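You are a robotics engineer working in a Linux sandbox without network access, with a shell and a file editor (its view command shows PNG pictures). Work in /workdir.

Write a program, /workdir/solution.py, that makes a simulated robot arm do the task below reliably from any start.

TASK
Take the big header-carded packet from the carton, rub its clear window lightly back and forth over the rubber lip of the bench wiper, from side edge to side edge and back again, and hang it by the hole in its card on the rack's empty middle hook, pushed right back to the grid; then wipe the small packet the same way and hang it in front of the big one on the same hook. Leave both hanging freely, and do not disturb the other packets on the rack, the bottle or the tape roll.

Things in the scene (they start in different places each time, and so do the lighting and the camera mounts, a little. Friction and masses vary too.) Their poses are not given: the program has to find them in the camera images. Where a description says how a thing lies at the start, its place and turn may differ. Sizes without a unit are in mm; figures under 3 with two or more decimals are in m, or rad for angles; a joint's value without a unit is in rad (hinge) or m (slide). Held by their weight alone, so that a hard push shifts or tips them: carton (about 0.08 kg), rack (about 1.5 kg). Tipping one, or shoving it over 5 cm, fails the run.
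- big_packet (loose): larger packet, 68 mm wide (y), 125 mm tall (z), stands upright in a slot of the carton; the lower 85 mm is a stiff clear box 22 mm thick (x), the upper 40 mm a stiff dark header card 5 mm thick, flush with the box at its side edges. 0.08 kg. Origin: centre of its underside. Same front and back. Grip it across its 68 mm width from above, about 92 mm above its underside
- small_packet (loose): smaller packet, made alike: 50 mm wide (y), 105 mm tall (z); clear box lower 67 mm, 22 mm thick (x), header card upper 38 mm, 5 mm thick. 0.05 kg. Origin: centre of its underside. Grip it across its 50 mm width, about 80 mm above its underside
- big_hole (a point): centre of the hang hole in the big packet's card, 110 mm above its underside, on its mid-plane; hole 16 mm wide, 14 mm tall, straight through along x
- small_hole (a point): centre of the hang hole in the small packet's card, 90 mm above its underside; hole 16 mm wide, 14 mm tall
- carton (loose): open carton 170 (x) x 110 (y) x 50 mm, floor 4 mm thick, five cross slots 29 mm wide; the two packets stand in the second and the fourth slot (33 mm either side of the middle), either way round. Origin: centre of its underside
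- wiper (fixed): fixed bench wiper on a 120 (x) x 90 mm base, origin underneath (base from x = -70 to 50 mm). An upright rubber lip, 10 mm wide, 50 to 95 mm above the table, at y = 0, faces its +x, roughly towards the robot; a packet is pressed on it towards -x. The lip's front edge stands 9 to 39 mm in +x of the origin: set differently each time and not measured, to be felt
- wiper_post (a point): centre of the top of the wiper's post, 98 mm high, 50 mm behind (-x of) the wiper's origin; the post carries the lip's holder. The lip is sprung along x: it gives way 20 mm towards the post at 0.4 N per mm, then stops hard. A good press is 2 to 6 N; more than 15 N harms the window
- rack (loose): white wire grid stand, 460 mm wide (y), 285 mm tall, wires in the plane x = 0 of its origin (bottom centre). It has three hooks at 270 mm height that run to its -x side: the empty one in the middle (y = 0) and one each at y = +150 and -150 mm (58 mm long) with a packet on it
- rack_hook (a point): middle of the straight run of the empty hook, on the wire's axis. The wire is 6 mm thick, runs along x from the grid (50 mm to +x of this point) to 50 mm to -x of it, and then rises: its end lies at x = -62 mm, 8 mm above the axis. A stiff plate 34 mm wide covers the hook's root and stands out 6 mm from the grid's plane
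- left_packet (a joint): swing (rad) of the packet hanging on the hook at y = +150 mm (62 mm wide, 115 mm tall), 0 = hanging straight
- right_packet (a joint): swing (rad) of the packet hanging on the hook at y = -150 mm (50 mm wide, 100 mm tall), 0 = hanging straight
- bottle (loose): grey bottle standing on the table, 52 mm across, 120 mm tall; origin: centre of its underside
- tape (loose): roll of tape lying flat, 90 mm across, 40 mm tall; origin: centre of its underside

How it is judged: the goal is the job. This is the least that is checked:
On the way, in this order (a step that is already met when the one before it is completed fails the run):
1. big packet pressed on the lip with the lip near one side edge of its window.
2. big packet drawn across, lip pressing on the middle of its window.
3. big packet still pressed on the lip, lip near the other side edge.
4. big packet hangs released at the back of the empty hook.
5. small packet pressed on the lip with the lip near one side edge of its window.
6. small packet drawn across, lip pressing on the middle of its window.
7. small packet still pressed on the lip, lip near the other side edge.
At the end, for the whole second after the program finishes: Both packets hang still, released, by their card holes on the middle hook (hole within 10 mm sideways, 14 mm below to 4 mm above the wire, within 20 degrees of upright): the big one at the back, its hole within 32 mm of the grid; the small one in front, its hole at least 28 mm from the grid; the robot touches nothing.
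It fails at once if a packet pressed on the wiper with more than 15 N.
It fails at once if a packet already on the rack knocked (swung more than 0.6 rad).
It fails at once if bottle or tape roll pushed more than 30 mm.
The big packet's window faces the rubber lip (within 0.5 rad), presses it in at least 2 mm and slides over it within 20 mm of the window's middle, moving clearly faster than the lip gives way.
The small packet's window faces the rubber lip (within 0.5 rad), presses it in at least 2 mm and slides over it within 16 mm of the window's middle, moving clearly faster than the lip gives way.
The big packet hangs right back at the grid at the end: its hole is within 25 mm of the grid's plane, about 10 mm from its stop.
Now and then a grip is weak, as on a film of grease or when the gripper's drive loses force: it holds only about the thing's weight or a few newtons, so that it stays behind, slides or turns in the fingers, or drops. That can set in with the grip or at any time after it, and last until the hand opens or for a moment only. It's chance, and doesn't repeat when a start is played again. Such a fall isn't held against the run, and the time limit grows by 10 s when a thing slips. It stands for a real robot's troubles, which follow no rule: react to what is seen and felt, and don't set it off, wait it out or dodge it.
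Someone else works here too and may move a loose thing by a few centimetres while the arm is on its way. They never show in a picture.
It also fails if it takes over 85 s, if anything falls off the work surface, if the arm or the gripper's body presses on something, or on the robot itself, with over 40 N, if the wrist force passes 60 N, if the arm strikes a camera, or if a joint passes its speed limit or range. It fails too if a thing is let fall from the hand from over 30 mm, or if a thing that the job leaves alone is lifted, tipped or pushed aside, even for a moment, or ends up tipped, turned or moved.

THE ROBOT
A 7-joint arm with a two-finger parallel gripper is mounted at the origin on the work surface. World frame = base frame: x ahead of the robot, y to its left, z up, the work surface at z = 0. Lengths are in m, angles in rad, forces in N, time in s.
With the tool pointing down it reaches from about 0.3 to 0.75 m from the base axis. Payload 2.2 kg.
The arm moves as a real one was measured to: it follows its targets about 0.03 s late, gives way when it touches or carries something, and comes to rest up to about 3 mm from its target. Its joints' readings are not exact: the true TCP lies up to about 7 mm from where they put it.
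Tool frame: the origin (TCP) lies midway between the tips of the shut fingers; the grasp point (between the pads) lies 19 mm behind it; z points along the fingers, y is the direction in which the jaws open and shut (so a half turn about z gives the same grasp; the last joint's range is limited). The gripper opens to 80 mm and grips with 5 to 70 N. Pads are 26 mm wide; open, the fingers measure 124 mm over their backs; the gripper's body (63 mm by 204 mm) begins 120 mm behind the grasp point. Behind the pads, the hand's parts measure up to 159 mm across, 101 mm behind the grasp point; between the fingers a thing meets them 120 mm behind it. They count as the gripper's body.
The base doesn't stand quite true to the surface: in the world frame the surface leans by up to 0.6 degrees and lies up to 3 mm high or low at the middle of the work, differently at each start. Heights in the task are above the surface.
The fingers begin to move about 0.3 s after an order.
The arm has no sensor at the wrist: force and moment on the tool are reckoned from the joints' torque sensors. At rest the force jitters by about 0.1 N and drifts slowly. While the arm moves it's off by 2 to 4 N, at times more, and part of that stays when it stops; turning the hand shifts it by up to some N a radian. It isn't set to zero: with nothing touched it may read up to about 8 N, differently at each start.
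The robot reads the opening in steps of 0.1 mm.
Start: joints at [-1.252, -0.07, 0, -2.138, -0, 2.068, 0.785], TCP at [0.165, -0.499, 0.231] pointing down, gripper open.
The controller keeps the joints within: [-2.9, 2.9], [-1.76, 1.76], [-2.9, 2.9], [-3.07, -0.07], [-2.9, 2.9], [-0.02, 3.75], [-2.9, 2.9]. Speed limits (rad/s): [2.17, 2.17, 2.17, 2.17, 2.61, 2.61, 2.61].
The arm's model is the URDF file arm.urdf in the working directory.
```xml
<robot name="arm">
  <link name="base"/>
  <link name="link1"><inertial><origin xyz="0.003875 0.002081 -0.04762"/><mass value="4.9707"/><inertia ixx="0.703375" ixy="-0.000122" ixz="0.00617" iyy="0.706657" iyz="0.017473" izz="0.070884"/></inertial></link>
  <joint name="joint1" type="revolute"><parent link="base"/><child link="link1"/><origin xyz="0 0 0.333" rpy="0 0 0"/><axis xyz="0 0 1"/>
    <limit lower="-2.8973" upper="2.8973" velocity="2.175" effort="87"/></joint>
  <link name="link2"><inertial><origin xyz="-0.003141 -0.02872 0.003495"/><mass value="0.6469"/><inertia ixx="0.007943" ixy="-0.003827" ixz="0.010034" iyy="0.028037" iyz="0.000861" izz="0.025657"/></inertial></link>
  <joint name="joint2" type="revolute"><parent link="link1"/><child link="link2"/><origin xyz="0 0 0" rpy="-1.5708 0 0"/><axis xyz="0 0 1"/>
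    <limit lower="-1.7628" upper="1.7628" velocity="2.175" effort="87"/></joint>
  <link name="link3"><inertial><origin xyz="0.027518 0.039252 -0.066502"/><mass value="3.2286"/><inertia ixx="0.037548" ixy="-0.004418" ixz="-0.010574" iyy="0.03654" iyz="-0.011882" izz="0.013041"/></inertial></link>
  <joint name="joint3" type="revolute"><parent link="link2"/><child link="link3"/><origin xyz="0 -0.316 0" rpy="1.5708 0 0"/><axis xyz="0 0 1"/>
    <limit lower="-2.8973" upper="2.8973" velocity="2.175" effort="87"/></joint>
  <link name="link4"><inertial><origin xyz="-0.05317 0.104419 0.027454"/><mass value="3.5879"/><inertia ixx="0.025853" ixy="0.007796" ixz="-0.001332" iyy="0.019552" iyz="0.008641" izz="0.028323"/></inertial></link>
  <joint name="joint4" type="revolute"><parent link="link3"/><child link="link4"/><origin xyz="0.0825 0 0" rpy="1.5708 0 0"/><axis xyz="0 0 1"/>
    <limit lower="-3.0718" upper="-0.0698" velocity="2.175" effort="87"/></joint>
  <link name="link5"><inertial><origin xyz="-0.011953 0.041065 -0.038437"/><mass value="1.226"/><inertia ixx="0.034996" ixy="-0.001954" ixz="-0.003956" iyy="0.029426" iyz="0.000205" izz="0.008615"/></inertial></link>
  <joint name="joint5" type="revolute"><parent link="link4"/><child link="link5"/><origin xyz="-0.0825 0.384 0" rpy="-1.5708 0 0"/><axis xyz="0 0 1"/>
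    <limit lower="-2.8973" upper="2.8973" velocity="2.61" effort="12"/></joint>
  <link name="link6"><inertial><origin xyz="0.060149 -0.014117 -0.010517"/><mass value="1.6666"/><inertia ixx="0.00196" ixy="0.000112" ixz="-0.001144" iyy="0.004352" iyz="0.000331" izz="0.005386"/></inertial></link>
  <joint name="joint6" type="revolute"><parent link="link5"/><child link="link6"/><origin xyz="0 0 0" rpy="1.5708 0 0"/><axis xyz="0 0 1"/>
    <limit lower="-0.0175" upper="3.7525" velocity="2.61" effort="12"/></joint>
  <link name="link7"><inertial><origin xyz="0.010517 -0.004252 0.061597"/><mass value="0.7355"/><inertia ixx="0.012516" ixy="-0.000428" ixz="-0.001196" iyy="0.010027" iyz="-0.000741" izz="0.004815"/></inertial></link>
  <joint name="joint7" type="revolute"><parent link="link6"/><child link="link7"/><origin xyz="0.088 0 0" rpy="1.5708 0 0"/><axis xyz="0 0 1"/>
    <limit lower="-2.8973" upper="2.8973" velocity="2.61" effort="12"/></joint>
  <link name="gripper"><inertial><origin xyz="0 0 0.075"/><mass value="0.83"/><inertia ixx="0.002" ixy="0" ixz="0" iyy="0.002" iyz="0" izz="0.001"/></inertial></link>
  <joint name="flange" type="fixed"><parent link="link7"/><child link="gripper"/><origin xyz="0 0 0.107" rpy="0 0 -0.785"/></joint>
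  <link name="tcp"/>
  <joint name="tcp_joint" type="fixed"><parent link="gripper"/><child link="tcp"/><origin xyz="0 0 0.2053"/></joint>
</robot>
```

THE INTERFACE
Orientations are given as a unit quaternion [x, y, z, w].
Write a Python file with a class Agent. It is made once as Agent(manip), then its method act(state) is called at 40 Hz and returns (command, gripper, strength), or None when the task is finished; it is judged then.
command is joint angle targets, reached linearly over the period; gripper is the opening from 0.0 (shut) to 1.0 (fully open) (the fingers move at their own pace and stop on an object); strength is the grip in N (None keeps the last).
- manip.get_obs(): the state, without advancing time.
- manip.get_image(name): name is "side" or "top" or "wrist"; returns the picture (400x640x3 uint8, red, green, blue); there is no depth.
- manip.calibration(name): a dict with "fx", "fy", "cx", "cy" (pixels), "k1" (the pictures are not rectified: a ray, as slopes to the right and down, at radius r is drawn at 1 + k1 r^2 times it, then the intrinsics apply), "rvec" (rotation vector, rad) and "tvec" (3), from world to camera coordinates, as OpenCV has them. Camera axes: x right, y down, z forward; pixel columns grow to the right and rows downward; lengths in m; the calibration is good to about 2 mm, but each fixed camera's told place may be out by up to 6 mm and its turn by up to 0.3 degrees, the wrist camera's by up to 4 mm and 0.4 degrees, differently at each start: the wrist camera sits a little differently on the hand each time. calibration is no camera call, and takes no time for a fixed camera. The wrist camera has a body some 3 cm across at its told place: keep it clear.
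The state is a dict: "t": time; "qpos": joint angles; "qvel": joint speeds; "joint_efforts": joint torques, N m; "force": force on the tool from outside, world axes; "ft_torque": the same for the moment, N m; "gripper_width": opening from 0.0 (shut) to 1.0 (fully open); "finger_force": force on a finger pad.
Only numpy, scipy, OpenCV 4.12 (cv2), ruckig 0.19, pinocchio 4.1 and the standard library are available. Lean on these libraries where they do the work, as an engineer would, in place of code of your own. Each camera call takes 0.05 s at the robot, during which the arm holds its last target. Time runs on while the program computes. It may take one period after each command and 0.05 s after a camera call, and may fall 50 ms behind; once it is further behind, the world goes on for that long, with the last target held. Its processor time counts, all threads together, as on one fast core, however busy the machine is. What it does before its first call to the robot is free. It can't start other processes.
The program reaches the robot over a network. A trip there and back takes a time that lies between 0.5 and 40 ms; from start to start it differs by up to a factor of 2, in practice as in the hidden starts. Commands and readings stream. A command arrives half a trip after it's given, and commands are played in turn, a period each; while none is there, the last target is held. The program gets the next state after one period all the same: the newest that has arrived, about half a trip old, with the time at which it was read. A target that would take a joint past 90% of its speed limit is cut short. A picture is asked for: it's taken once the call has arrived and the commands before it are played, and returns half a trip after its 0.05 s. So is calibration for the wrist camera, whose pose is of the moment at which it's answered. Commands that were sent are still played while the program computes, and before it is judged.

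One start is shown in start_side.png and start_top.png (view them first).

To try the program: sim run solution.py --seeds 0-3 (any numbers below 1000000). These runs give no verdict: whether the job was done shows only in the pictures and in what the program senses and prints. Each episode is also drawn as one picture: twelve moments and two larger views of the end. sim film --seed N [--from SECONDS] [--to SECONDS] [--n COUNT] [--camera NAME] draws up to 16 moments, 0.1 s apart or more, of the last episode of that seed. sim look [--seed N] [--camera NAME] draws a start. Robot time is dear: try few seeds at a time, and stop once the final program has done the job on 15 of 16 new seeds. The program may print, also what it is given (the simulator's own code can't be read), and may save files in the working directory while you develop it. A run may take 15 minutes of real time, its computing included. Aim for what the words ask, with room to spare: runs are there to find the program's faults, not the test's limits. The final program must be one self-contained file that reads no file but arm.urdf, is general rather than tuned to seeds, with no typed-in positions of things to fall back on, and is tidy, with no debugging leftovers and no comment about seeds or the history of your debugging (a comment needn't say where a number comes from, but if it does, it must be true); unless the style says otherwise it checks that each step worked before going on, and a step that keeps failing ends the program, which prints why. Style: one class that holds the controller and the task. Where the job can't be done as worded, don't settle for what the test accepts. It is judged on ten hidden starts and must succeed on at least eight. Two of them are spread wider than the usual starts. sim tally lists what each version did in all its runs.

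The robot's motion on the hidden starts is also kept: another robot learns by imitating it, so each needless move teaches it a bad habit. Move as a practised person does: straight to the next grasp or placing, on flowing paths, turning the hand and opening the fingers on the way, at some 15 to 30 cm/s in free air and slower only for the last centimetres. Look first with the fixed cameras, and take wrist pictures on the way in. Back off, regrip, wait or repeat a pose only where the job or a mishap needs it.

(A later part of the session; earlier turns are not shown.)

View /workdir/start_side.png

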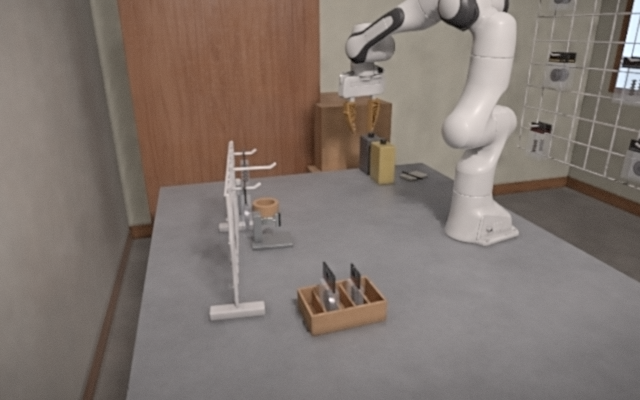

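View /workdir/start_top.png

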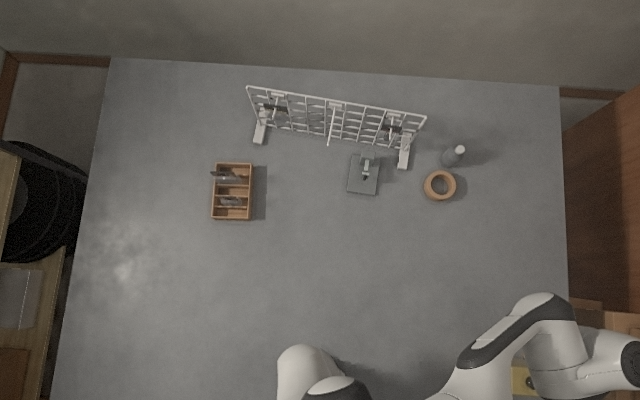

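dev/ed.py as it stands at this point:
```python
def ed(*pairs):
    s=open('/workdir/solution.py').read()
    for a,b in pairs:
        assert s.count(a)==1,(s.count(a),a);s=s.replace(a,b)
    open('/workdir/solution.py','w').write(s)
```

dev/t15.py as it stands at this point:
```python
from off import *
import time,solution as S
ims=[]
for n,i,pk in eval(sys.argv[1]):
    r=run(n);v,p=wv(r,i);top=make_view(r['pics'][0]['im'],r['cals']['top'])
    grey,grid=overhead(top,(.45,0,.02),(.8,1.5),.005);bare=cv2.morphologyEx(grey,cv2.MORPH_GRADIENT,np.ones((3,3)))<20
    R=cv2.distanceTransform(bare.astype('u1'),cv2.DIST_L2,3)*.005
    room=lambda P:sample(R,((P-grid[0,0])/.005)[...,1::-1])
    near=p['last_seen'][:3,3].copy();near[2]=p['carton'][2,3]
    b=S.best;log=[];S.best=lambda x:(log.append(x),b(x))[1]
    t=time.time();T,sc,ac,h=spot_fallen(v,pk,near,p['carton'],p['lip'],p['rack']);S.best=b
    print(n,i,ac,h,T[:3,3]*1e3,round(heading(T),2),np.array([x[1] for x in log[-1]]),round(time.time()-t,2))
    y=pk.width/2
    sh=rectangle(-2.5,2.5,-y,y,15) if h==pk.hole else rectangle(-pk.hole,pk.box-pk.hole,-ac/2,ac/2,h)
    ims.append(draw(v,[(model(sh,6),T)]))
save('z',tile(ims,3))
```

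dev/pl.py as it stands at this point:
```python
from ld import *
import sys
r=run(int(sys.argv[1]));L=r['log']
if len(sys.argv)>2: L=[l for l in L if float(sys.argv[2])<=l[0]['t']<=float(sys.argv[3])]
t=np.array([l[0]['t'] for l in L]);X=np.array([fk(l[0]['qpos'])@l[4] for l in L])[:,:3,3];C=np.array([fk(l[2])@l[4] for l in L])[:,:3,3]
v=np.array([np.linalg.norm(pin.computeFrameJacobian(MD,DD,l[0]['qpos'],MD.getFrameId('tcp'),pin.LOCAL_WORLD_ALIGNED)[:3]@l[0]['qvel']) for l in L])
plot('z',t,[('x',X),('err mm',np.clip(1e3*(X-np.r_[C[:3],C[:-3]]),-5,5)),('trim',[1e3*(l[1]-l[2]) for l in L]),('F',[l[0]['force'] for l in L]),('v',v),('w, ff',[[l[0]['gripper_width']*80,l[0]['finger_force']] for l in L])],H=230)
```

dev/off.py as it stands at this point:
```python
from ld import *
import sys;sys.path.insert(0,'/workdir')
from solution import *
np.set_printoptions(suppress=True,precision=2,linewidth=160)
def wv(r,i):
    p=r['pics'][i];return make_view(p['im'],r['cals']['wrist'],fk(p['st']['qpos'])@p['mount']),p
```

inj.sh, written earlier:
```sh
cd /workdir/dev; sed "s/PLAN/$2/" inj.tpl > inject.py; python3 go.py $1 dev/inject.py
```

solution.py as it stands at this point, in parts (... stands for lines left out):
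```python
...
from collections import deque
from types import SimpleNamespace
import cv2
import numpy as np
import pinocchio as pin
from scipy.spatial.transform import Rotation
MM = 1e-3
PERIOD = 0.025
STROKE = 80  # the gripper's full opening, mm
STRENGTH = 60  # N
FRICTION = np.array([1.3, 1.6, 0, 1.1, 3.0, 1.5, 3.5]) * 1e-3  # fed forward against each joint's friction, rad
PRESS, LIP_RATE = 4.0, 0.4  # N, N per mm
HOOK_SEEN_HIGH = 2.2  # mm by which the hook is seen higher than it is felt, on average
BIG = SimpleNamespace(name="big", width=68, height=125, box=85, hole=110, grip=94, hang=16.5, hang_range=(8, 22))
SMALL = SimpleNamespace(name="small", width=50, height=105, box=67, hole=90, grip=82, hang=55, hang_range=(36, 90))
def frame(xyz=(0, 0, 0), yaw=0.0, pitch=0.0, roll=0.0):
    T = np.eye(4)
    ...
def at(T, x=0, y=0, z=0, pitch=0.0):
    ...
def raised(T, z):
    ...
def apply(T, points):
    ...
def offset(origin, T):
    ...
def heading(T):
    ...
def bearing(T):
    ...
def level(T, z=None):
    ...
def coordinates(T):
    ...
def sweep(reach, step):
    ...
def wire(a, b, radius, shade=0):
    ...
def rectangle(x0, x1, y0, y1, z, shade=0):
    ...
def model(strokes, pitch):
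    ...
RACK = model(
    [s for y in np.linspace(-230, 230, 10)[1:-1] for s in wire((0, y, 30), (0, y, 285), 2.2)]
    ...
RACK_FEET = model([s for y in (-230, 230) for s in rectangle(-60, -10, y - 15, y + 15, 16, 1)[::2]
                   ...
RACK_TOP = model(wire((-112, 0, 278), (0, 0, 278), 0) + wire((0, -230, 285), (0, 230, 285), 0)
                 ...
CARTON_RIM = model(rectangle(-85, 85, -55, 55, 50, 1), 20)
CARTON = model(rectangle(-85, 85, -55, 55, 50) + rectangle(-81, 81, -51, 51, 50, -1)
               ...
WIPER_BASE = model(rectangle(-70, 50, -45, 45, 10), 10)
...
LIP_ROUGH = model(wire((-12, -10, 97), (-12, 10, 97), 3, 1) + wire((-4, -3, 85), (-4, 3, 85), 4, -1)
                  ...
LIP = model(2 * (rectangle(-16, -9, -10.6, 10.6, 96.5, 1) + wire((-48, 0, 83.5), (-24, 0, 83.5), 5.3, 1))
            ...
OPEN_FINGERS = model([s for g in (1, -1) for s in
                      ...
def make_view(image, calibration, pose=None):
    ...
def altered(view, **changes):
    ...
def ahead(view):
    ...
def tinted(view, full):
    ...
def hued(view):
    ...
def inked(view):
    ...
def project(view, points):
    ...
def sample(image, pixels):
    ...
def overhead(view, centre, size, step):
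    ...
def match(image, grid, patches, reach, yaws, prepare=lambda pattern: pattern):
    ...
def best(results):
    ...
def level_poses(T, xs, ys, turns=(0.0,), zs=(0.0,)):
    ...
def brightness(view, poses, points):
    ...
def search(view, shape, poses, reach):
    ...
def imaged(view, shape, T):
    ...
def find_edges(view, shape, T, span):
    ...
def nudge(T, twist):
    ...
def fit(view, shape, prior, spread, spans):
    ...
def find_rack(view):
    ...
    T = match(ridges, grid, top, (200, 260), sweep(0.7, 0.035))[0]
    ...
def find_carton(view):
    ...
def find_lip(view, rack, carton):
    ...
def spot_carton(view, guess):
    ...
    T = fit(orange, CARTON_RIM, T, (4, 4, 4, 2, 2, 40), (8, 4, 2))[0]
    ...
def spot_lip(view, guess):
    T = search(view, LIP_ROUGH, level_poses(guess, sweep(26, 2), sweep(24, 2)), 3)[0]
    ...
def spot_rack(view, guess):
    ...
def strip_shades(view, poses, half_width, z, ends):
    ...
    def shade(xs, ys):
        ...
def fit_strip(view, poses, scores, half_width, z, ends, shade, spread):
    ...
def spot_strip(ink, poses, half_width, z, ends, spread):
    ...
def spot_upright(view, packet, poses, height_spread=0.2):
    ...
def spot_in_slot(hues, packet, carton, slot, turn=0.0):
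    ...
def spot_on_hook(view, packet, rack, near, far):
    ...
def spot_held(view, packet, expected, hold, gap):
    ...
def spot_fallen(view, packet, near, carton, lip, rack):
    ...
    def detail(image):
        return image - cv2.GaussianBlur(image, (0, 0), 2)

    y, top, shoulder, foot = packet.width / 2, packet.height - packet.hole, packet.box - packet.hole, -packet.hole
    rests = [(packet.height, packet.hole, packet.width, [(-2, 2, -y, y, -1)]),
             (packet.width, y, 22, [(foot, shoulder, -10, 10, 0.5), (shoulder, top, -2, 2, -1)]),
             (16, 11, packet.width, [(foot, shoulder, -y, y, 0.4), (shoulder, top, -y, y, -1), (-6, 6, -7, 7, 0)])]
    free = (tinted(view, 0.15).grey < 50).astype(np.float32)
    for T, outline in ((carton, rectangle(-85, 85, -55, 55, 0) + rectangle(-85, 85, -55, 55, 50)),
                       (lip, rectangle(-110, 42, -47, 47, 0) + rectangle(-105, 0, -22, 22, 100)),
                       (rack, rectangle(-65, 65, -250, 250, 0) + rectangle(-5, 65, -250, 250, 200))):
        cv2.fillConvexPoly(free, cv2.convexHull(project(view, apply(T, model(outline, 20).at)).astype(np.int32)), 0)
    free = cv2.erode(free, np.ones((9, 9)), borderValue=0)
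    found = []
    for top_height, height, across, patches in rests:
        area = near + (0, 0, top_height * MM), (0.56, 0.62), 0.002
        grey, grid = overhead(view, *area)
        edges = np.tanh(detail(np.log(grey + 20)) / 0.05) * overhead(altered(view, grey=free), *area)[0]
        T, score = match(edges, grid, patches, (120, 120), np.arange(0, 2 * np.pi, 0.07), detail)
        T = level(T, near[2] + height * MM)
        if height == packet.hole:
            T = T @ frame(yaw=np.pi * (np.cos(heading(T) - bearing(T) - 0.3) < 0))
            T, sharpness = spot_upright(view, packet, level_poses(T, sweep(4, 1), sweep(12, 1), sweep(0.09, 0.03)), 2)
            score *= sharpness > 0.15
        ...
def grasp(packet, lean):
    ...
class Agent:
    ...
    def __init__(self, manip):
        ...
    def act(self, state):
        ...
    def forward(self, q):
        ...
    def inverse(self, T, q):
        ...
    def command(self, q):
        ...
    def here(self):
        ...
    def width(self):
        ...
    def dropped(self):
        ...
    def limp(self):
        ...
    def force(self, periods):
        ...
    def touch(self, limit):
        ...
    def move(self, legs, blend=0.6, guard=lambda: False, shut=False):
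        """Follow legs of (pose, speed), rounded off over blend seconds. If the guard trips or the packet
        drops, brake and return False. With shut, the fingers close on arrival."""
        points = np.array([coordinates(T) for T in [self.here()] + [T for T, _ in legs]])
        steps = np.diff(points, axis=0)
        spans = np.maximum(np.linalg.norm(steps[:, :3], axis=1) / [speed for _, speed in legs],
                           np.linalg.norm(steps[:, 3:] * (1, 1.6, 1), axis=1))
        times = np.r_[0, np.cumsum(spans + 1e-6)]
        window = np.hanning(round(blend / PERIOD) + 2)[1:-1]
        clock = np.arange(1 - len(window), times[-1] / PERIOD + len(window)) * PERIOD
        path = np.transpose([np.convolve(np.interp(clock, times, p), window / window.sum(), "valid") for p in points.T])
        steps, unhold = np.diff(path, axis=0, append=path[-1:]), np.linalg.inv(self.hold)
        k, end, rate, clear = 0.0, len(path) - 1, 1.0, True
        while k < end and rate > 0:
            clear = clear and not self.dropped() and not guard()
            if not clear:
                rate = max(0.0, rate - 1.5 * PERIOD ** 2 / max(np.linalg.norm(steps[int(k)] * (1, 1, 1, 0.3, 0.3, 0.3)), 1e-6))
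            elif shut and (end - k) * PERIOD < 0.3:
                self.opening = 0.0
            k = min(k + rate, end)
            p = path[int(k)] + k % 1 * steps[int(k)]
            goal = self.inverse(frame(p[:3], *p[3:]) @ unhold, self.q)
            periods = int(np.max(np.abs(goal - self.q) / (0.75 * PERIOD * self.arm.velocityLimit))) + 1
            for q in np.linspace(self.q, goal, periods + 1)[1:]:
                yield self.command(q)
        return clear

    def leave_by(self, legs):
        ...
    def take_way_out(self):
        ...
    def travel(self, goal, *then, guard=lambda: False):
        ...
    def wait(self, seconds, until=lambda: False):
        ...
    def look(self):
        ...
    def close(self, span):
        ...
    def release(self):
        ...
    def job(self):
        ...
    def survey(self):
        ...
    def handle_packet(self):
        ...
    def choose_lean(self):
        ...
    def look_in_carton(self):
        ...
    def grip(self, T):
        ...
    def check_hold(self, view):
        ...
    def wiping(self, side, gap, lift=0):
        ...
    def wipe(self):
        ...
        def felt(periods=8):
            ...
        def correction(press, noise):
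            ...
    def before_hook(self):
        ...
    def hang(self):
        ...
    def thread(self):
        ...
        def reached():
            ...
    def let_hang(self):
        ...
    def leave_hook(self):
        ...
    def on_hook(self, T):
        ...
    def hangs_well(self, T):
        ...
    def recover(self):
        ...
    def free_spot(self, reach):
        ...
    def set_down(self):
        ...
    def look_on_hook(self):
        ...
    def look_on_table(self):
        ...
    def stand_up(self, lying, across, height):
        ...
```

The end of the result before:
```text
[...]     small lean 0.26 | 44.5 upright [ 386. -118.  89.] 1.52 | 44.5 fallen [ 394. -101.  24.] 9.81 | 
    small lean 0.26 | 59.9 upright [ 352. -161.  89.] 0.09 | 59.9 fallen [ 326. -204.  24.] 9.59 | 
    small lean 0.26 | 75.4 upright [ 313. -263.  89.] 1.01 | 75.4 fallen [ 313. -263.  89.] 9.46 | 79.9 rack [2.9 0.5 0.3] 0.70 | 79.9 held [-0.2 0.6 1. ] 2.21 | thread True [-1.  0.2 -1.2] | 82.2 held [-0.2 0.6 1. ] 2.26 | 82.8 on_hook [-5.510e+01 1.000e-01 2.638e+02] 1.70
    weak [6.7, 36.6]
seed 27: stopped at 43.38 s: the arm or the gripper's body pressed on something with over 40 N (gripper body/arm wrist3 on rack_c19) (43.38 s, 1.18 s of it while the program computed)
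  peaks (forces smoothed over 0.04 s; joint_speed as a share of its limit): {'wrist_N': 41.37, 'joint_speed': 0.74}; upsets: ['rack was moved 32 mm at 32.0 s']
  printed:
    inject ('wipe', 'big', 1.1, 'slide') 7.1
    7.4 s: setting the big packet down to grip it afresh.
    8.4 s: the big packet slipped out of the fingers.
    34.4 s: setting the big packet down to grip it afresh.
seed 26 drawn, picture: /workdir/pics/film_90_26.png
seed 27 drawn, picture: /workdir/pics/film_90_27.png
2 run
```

```bash
cd /workdir; sim film --seed 27 --from 12 --to 43.3 --n 16; sim film --seed 26 --from 40 --to 62 --n 16
```

```text
picture: /workdir/pics/part_1_27.png
picture: /workdir/pics/part_2_26.png
```

View /workdir/pics/part_1_27.png

View /workdir/pics/part_2_26.png

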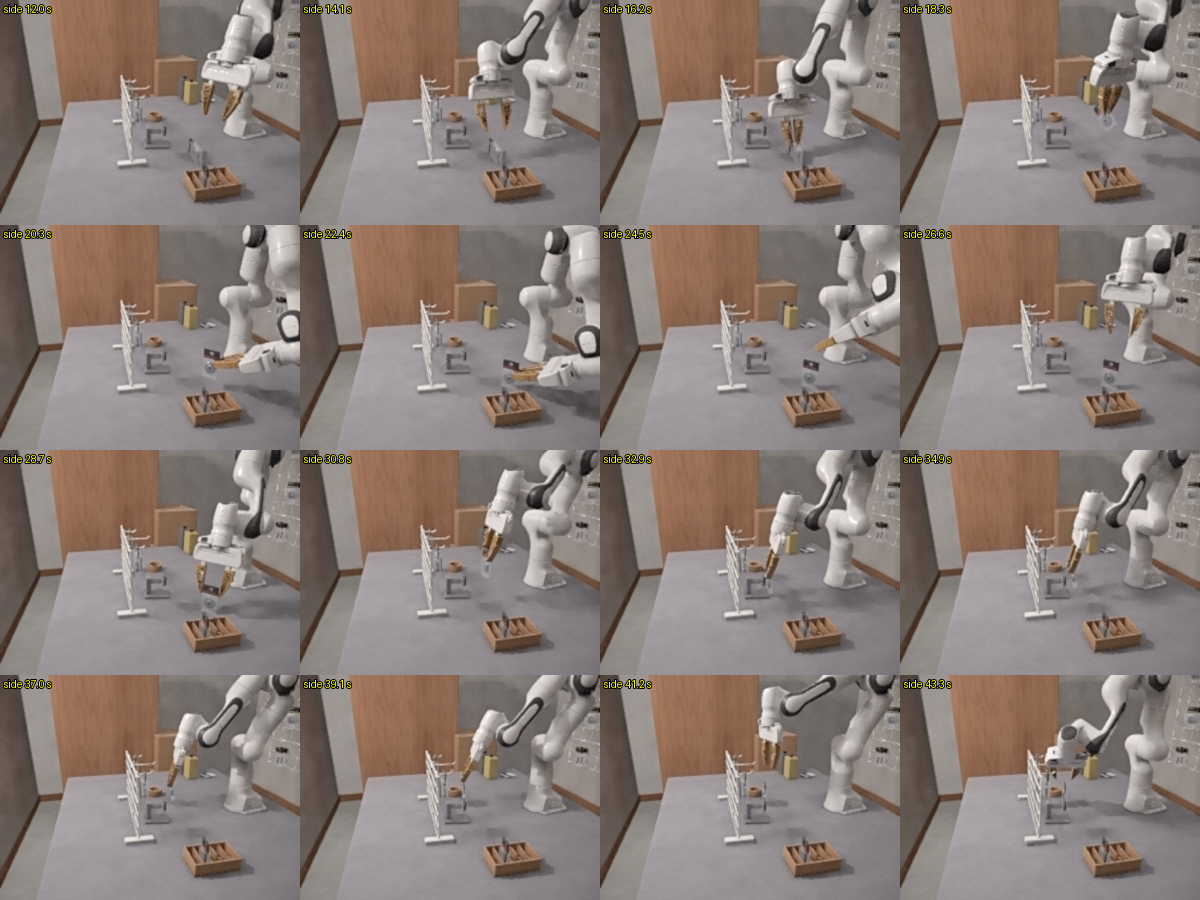

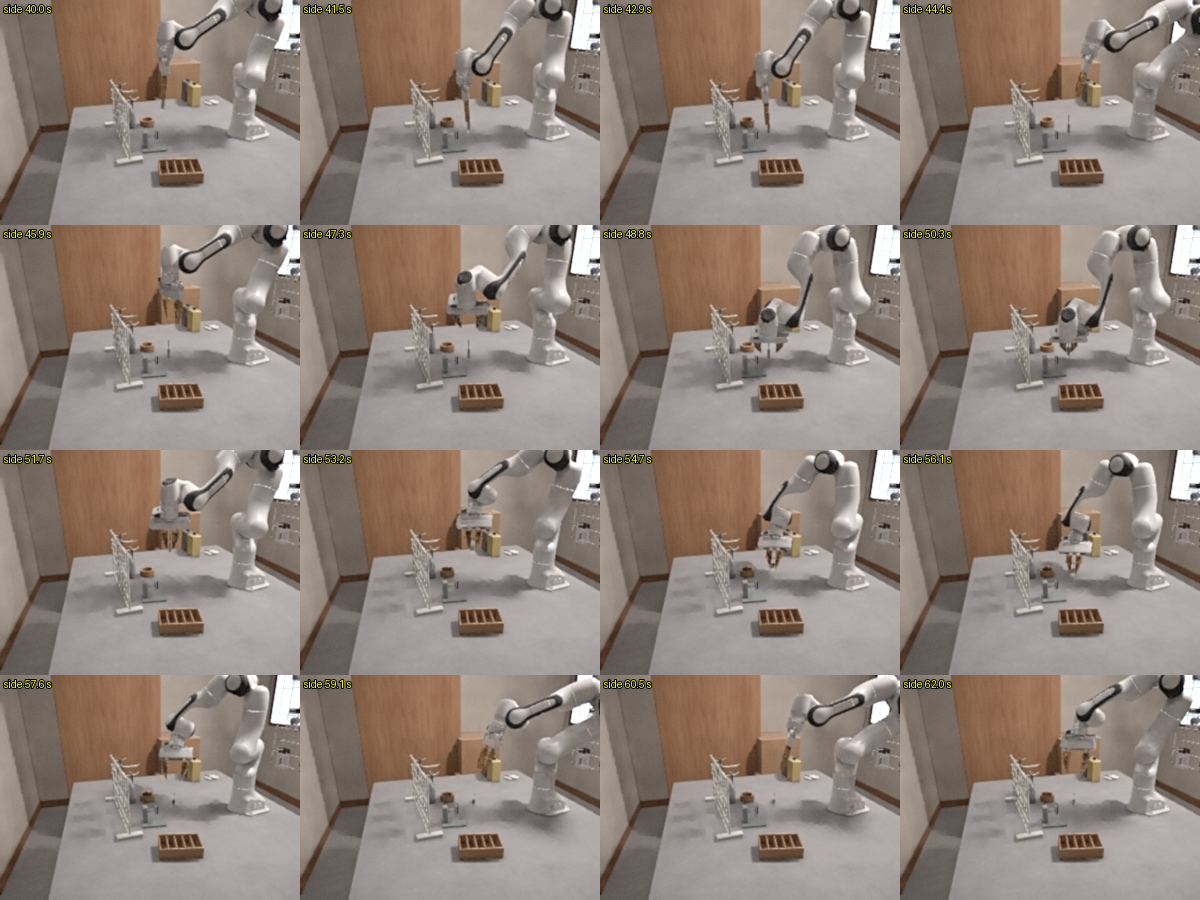

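```bash
cd /workdir/dev; cat > e10.py <<'E'
from ed import ed
ed(('score *= sharpness > 0.15','score *= (sharpness > 0.15) * (1 + min(sharpness, 1) / 2)'),
('''        k, end, rate, clear = 0.0, len(path) - 1, 1.0, True
        while k < end and rate > 0:
''','''        k, end, rate, clear, collision = 0.0, len(path) - 1, 1.0, True, self.touch(20)
        while k < end and rate > 0:
            if collision():
                raise RuntimeError("the arm has run into something")
'''))
E
python3 e10.py;  python3 t15.py "[(26,i,SMALL) for i in (13,14,15)]"; bash inj.sh 27 "[('wipe','big',1.1,'slide'),('thread','small',1.3,'drop')]"; python3 pl.py 27 26 50
```

View /workdir/pics/z.png

```text
26 13 50 90 [ 386.36 -117.55   89.44] -0.3 [14.55  9.81  4.84] 0.36
26 14 22 25.0 [ 326.   -203.98   23.88] -1.94 [0.   9.59 5.41] 0.35
26 15 50 90 [ 312.72 -263.48   89.36] -0.7 [14.19  7.09  5.24] 0.34
seed 27: ran (65.03 s, 1.97 s of it while the program computed)
  peaks (forces smoothed over 0.04 s; joint_speed as a share of its limit): {'wrist_N': 5.31, 'joint_speed': 0.68}; upsets: ['rack was moved 32 mm at 15.6 s']
  printed:
    inject ('wipe', 'big', 1.1, 'slide') 7.1
    7.4 s: setting the big packet down to grip it afresh.
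    8.3 s: the big packet slipped out of the fingers.
    inject ('thread', 'small', 1.3, 'drop') 38.6
    39.5 s: setting the small packet down to grip it afresh.
    Stopped: the small packet could not be wiped and hung in five tries.
    
    big lean 0.26 | 4.5 carton [3.8 4.9 7.4] 0.79 | 4.5 in_slot [335. 404. 101.] 0.29 | 4.5 in_slot [402. 414. 101.] 0.58 | 4.5 in_slot [336. 413. 121.] 0.55 | 4.5 in_slot [336. 413. 121.] 0.55 | wipe False 0.0 N depth -125.8 | 
    big lean 0.26 | 10.7 upright [343. 302. 118.] 0.71 | 10.7 fallen [343. 302. 118.] 16.35 | 15.1 lip [ 1.9 -7.6 -1.1] 0.88 | 15.1 held [-0.9 0.4 -2.1] 1.12 | wipe True 3.7 N depth 11.0 | 20.5 rack [-26.  15.5 -0.9] 0.79 | 20.5 held [-0.9 0.3 -2.5] 1.29 | 21.5 rack [ 0.8 0.5 -0.3] 0.83 | 21.5 held [-1.  0.3 -2.5] 1.37 | thread True [-0.4 0.7 -1.3] | 24.1 held [-1.  0.3 -2.4] 1.48 | 24.7 on_hook [-16.4  0.6 263.8] 0.77 | 
    small lean 0.26 | 27.8 carton [ 0.6 -0.7 -0.8] 0.88 | 27.8 in_slot [403. 413. 101.] 0.77 | 32.3 lip [-0.2 -0.2 -1.4] 0.87 | 32.3 held [-0.7 0.6 1.2] 1.41 | wipe True 3.8 N depth 11.0 | 37.3 rack [-0.8 -0.2 0. ] 0.75 | 37.3 held [-1.1 0.5 -0.6] 1.49 | thread True [ 1.6 -0.2 -0.8] | 39.5 held [-9.2 0.2 -2.9] 1.86 | 42.5 held [-9.4 0.4 -4. ] 1.42 | 
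    small lean 0.26 | 46.1 upright [ 340. -106.  97.] 0.66 | 46.1 fallen [ 340. -106.  97.] 9.95 | 
    small lean 0.26 | 50.9 upright [ 340. -106.  96.] 0.92 | 50.9 fallen [ 340. -106.  96.] 13.02 | 
    small lean 0.26 | 55.7 upright [ 340. -107.  97.] 0.77 | 55.7 fallen [ 340. -107.  97.] 12.79 | 
    small lean 0.26 | 60.5 upright [ 340. -107.  96.] 0.84 | 60.5 fallen [ 340. -107.  96.] 13.78
    weak [7.1, 38.9]
seed 27 drawn, picture: /workdir/pics/film_91_27.png
1 run
```

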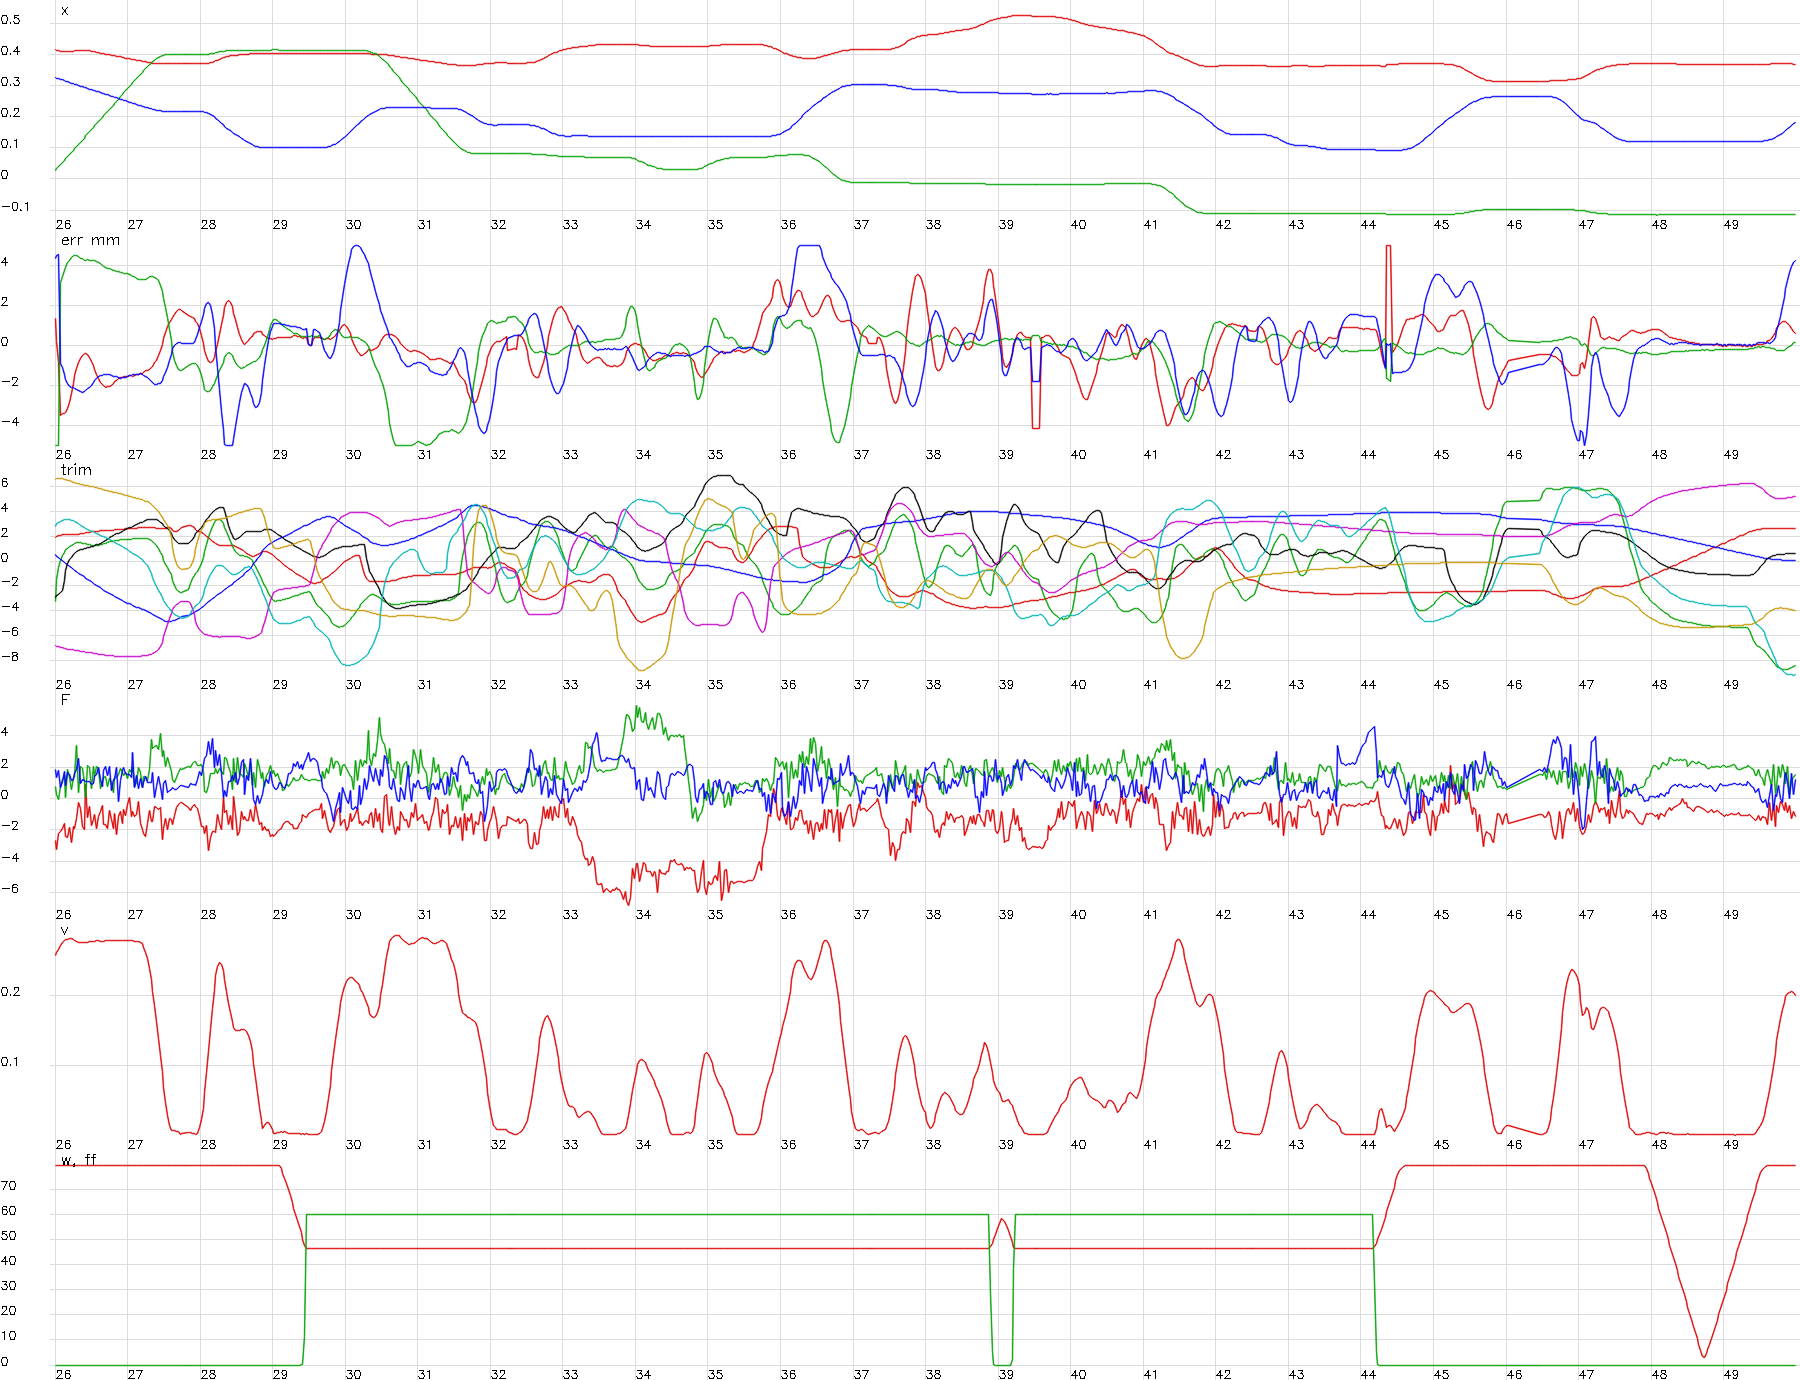

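```bash
cd /workdir/dev; cat > t16.py <<'E'
from off import *
import solution as S,ld,os
os.chdir('/workdir')
S.spot_carton=lambda v,g:(g,1);S.spot_lip=lambda v,g:(g,1);S.spot_rack=lambda v,g:(g,1);S.hued=lambda v:v;S.ahead=lambda v:v
S.spot_in_slot=lambda v,pk,c,slot,t=0:(at(c,33*slot,0,4+pk.hole),1+(slot*SL*(1 if pk is SMALL else -1)>0))
S.spot_on_hook=lambda v,pk,r,a,b:(at(r,-pk.hang,0,266),1)
class A(Agent):
    def look(s):
        yield from s.wait(.1)
    def check_hold(s,v): return True
    def choose_lean(s):
        r=super().choose_lean();s.leans.append(r);return r
    def inverse(s,T,q):
        r=super().inverse(T,q);s.worst=max(s.worst,np.abs(s.forward(r)-T)[:3,3].max());return r
    def force(s,n):
        return np.zeros(3) if not hasattr(s,'hold') else s.lip[:3,0]*4*(np.linalg.norm(offset(s.lip,s.here())[:2]*(1,.1))<6 and s.here()[2,3]<.17)
rows=[]
for k,d in enumerate(ld.D):
  SL=(-1,1)[k%2]
  class M:
    def get_image(s,n): return d[n]
    def calibration(s,n): return d[n+'_cal']
  a=A(M());a.leans=[];a.worst=0;st=dict(d['st']);Q=[]
  if len(sys.argv)>1:
    sv=a.survey
    def s2():
        sv();rs=np.random.RandomState(k);f=float(sys.argv[1])
        for n in ('carton','lip','rack'): setattr(a,n,frame((-f*MM,0,0))@getattr(a,n))
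    a.survey=s2
  while 1:
    r=a.act(st)
    if r is None: break
    st['qpos']=a.q;Q.append(a.q);st['gripper_width']=1 if a.opening else (a.packet.width-3)/80;st['finger_force']=0 if a.opening else 60
  Q=np.array(Q);print(k,len(Q)/40,a.leans,'ik %.1f'%(a.worst*1e3),'q4 %.2f q6 %.2f q7 %.2f %.2f'%(Q[:,3].min(),Q[:,5].max(),Q[:,6].min(),Q[:,6].max()),'r',np.array([np.hypot(*T[:2,3]) for T in (a.carton,a.lip,a.rack)]))
E
python3 t16.py | grep -v ^Both
```

```text
0 29.0 [0.26, 0.26] ik 0.0 q4 -3.02 q6 2.87 q7 0.07 1.33 r [0.52 0.43 0.65]
1 30.225 [0.26, 0.26] ik 0.0 q4 -2.77 q6 2.80 q7 -0.51 1.06 r [0.6  0.51 0.68]
2 32.275 [0.26, 0.26] ik 0.0 q4 -2.77 q6 2.74 q7 0.31 1.70 r [0.63 0.58 0.69]
3 31.025 [0.26, 0.26] ik 0.0 q4 -2.76 q6 2.76 q7 0.23 2.18 r [0.52 0.55 0.67]
4 31.1 [0.26, 0.26] ik 0.0 q4 -2.88 q6 2.85 q7 0.30 1.68 r [0.58 0.47 0.64]
5 28.75 [0.26, 0.26] ik 0.0 q4 -2.71 q6 2.79 q7 -0.46 1.21 r [0.52 0.53 0.69]
6 30.15 [0.26, 0.26] ik 0.0 q4 -2.55 q6 2.74 q7 -0.03 1.19 r [0.62 0.59 0.72]
7 30.675 [0.26, 0.26] ik 0.0 q4 -2.96 q6 2.81 q7 0.48 1.79 r [0.56 0.45 0.65]
8 33.025 [0.26, 0.26] ik 0.0 q4 -2.91 q6 2.89 q7 0.29 1.54 r [0.54 0.44 0.69]
9 29.9 [0.26, 0.26] ik 0.0 q4 -2.98 q6 2.81 q7 0.51 1.93 r [0.45 0.44 0.68]
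10 31.7 [0.26, 0.26] ik 0.0 q4 -3.02 q6 2.81 q7 0.56 2.09 r [0.52 0.43 0.6 ]
11 29.575 [0.26, 0.26] ik 0.0 q4 -2.97 q6 2.83 q7 0.73 1.72 r [0.47 0.43 0.63]
12 32.025 [0.43, 0.26] ik 0.0 q4 -2.85 q6 3.00 q7 0.76 1.86 r [0.67 0.5  0.63]
13 30.15 [0.26, 0.26] ik 0.0 q4 -2.83 q6 2.79 q7 0.74 2.18 r [0.52 0.47 0.63]
14 29.35 [0.26, 0.26] ik 0.0 q4 -2.92 q6 2.84 q7 0.04 0.97 r [0.55 0.46 0.65]
15 28.25 [0.43, 0.43] ik 0.0 q4 -2.79 q6 3.16 q7 0.18 1.06 r [0.54 0.58 0.7 ]
16 29.95 [0.26, 0.26] ik 0.0 q4 -2.66 q6 2.77 q7 -0.13 0.82 r [0.64 0.53 0.7 ]
17 28.4 [0.26, 0.26] ik 0.0 q4 -2.64 q6 2.76 q7 -0.38 1.25 r [0.5  0.57 0.69]
18 28.55 [0.26, 0.26] ik 0.0 q4 -2.94 q6 2.85 q7 -0.04 0.78 r [0.51 0.45 0.66]
19 28.675 [0.26, 0.26] ik 0.0 q4 -2.81 q6 2.86 q7 0.73 1.19 r [0.53 0.53 0.67]
20 28.45 [0.26, 0.26] ik 0.0 q4 -2.98 q6 2.83 q7 -0.19 1.22 r [0.5  0.44 0.69]
21 29.35 [0.26, 0.26] ik 0.0 q4 -2.58 q6 2.76 q7 -0.69 0.90 r [0.58 0.57 0.71]
22 30.2 [0.26, 0.26] ik 0.0 q4 -2.76 q6 2.83 q7 -0.18 1.18 r [0.5  0.57 0.68]
23 29.7 [0.26, 0.26] ik 0.0 q4 -2.79 q6 2.79 q7 0.67 1.62 r [0.57 0.54 0.67]
Stopped: the arm cannot reach where it has to go.
24 6.65 [0.52] ik 71.8 q4 -3.04 q6 2.94 q7 0.74 2.48 r [0.49 0.44 0.62]
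25 30.625 [0.26, 0.26] ik 0.0 q4 -2.64 q6 2.74 q7 -0.12 1.43 r [0.66 0.55 0.7 ]
26 31.0 [0.26, 0.26] ik 0.0 q4 -2.66 q6 2.74 q7 -0.52 1.04 r [0.55 0.6  0.72]
27 30.15 [0.43, 0.43] ik 0.0 q4 -3.04 q6 3.10 q7 -0.80 0.78 r [0.6  0.47 0.6 ]
28 29.075 [0.26, 0.26] ik 0.0 q4 -2.78 q6 2.80 q7 0.01 0.86 r [0.58 0.51 0.71]
29 29.1 [0.26, 0.26] ik 0.0 q4 -3.01 q6 2.88 q7 0.13 1.14 r [0.47 0.43 0.65]
30 29.7 [0.26, 0.26] ik 0.0 q4 -2.82 q6 2.78 q7 -0.15 1.38 r [0.58 0.5  0.67]
31 28.875 [0.26, 0.26] ik 0.0 q4 -2.72 q6 2.79 q7 0.06 0.97 r [0.61 0.53 0.68]
32 30.025 [0.26, 0.26] ik 0.0 q4 -2.78 q6 2.79 q7 0.76 1.86 r [0.55 0.49 0.67]
33 31.85 [0.26, 0.26] ik 0.0 q4 -2.77 q6 2.78 q7 0.72 1.62 r [0.64 0.52 0.7 ]
34 29.725 [0.26, 0.26] ik 0.0 q4 -2.82 q6 2.85 q7 0.55 1.52 r [0.53 0.5  0.64]
35 30.95 [0.26, 0.26] ik 0.0 q4 -2.75 q6 2.78 q7 0.55 2.26 r [0.52 0.54 0.71]
36 30.5 [0.26, 0.26] ik 0.0 q4 -2.86 q6 2.81 q7 0.31 1.96 r [0.48 0.48 0.66]
37 29.4 [0.26, 0.43] ik 0.0 q4 -2.79 q6 3.06 q7 -0.10 0.93 r [0.66 0.55 0.71]
38 29.325 [0.26, 0.43] ik 17.1 q4 -3.04 q6 3.10 q7 -0.34 1.28 r [0.55 0.46 0.59]
39 30.3 [0.26, 0.26] ik 0.0 q4 -2.74 q6 2.69 q7 0.79 1.87 r [0.66 0.6  0.71]
40 30.775 [0.26, 0.26] ik 0.0 q4 -3.00 q6 2.90 q7 0.63 1.51 r [0.47 0.43 0.66]
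41 32.45 [0.26, 0.26] ik 0.0 q4 -2.78 q6 2.74 q7 0.14 1.43 r [0.63 0.55 0.68]
42 32.65 [0.26, 0.26] ik 0.0 q4 -3.00 q6 2.86 q7 0.51 1.46 r [0.54 0.43 0.61]
43 32.125 [0.43, 0.52] ik 0.0 q4 -2.86 q6 3.16 q7 0.39 2.06 r [0.66 0.55 0.66]
44 31.6 [0.26, 0.26] ik 0.0 q4 -2.76 q6 2.76 q7 0.68 1.25 r [0.66 0.57 0.7 ]
45 31.625 [0.43, 0.26] ik 32.3 q4 -3.04 q6 3.03 q7 -0.24 2.35 r [0.45 0.45 0.61]
46 31.1 [0.43, 0.43] ik 0.0 q4 -2.94 q6 2.98 q7 0.06 2.32 r [0.49 0.6  0.72]
47 28.675 [0.26, 0.26] ik 0.0 q4 -2.80 q6 2.83 q7 0.39 1.43 r [0.54 0.52 0.67]
48 28.9 [0.26, 0.26] ik 0.0 q4 -2.69 q6 2.76 q7 -0.35 0.78 r [0.56 0.51 0.72]
49 28.175 [0.26, 0.26] ik 0.0 q4 -2.87 q6 2.82 q7 -0.19 1.03 r [0.48 0.48 0.71]
50 30.375 [0.26, 0.26] ik 0.0 q4 -2.80 q6 2.80 q7 -0.37 0.96 r [0.62 0.49 0.67]
51 28.575 [0.43, 0.26] ik 0.0 q4 -2.94 q6 3.08 q7 -0.65 1.30 r [0.52 0.51 0.64]
52 28.85 [0.26, 0.26] ik 0.0 q4 -2.80 q6 2.88 q7 0.71 1.24 r [0.56 0.58 0.72]
53 29.3 [0.26, 0.26] ik 0.0 q4 -2.76 q6 2.79 q7 0.43 2.06 r [0.55 0.52 0.68]
54 29.6 [0.26, 0.26] ik 0.0 q4 -2.76 q6 2.79 q7 0.78 2.09 r [0.55 0.52 0.7 ]
55 30.325 [0.26, 0.26] ik 0.0 q4 -2.83 q6 2.85 q7 0.11 1.66 r [0.5  0.51 0.73]
```

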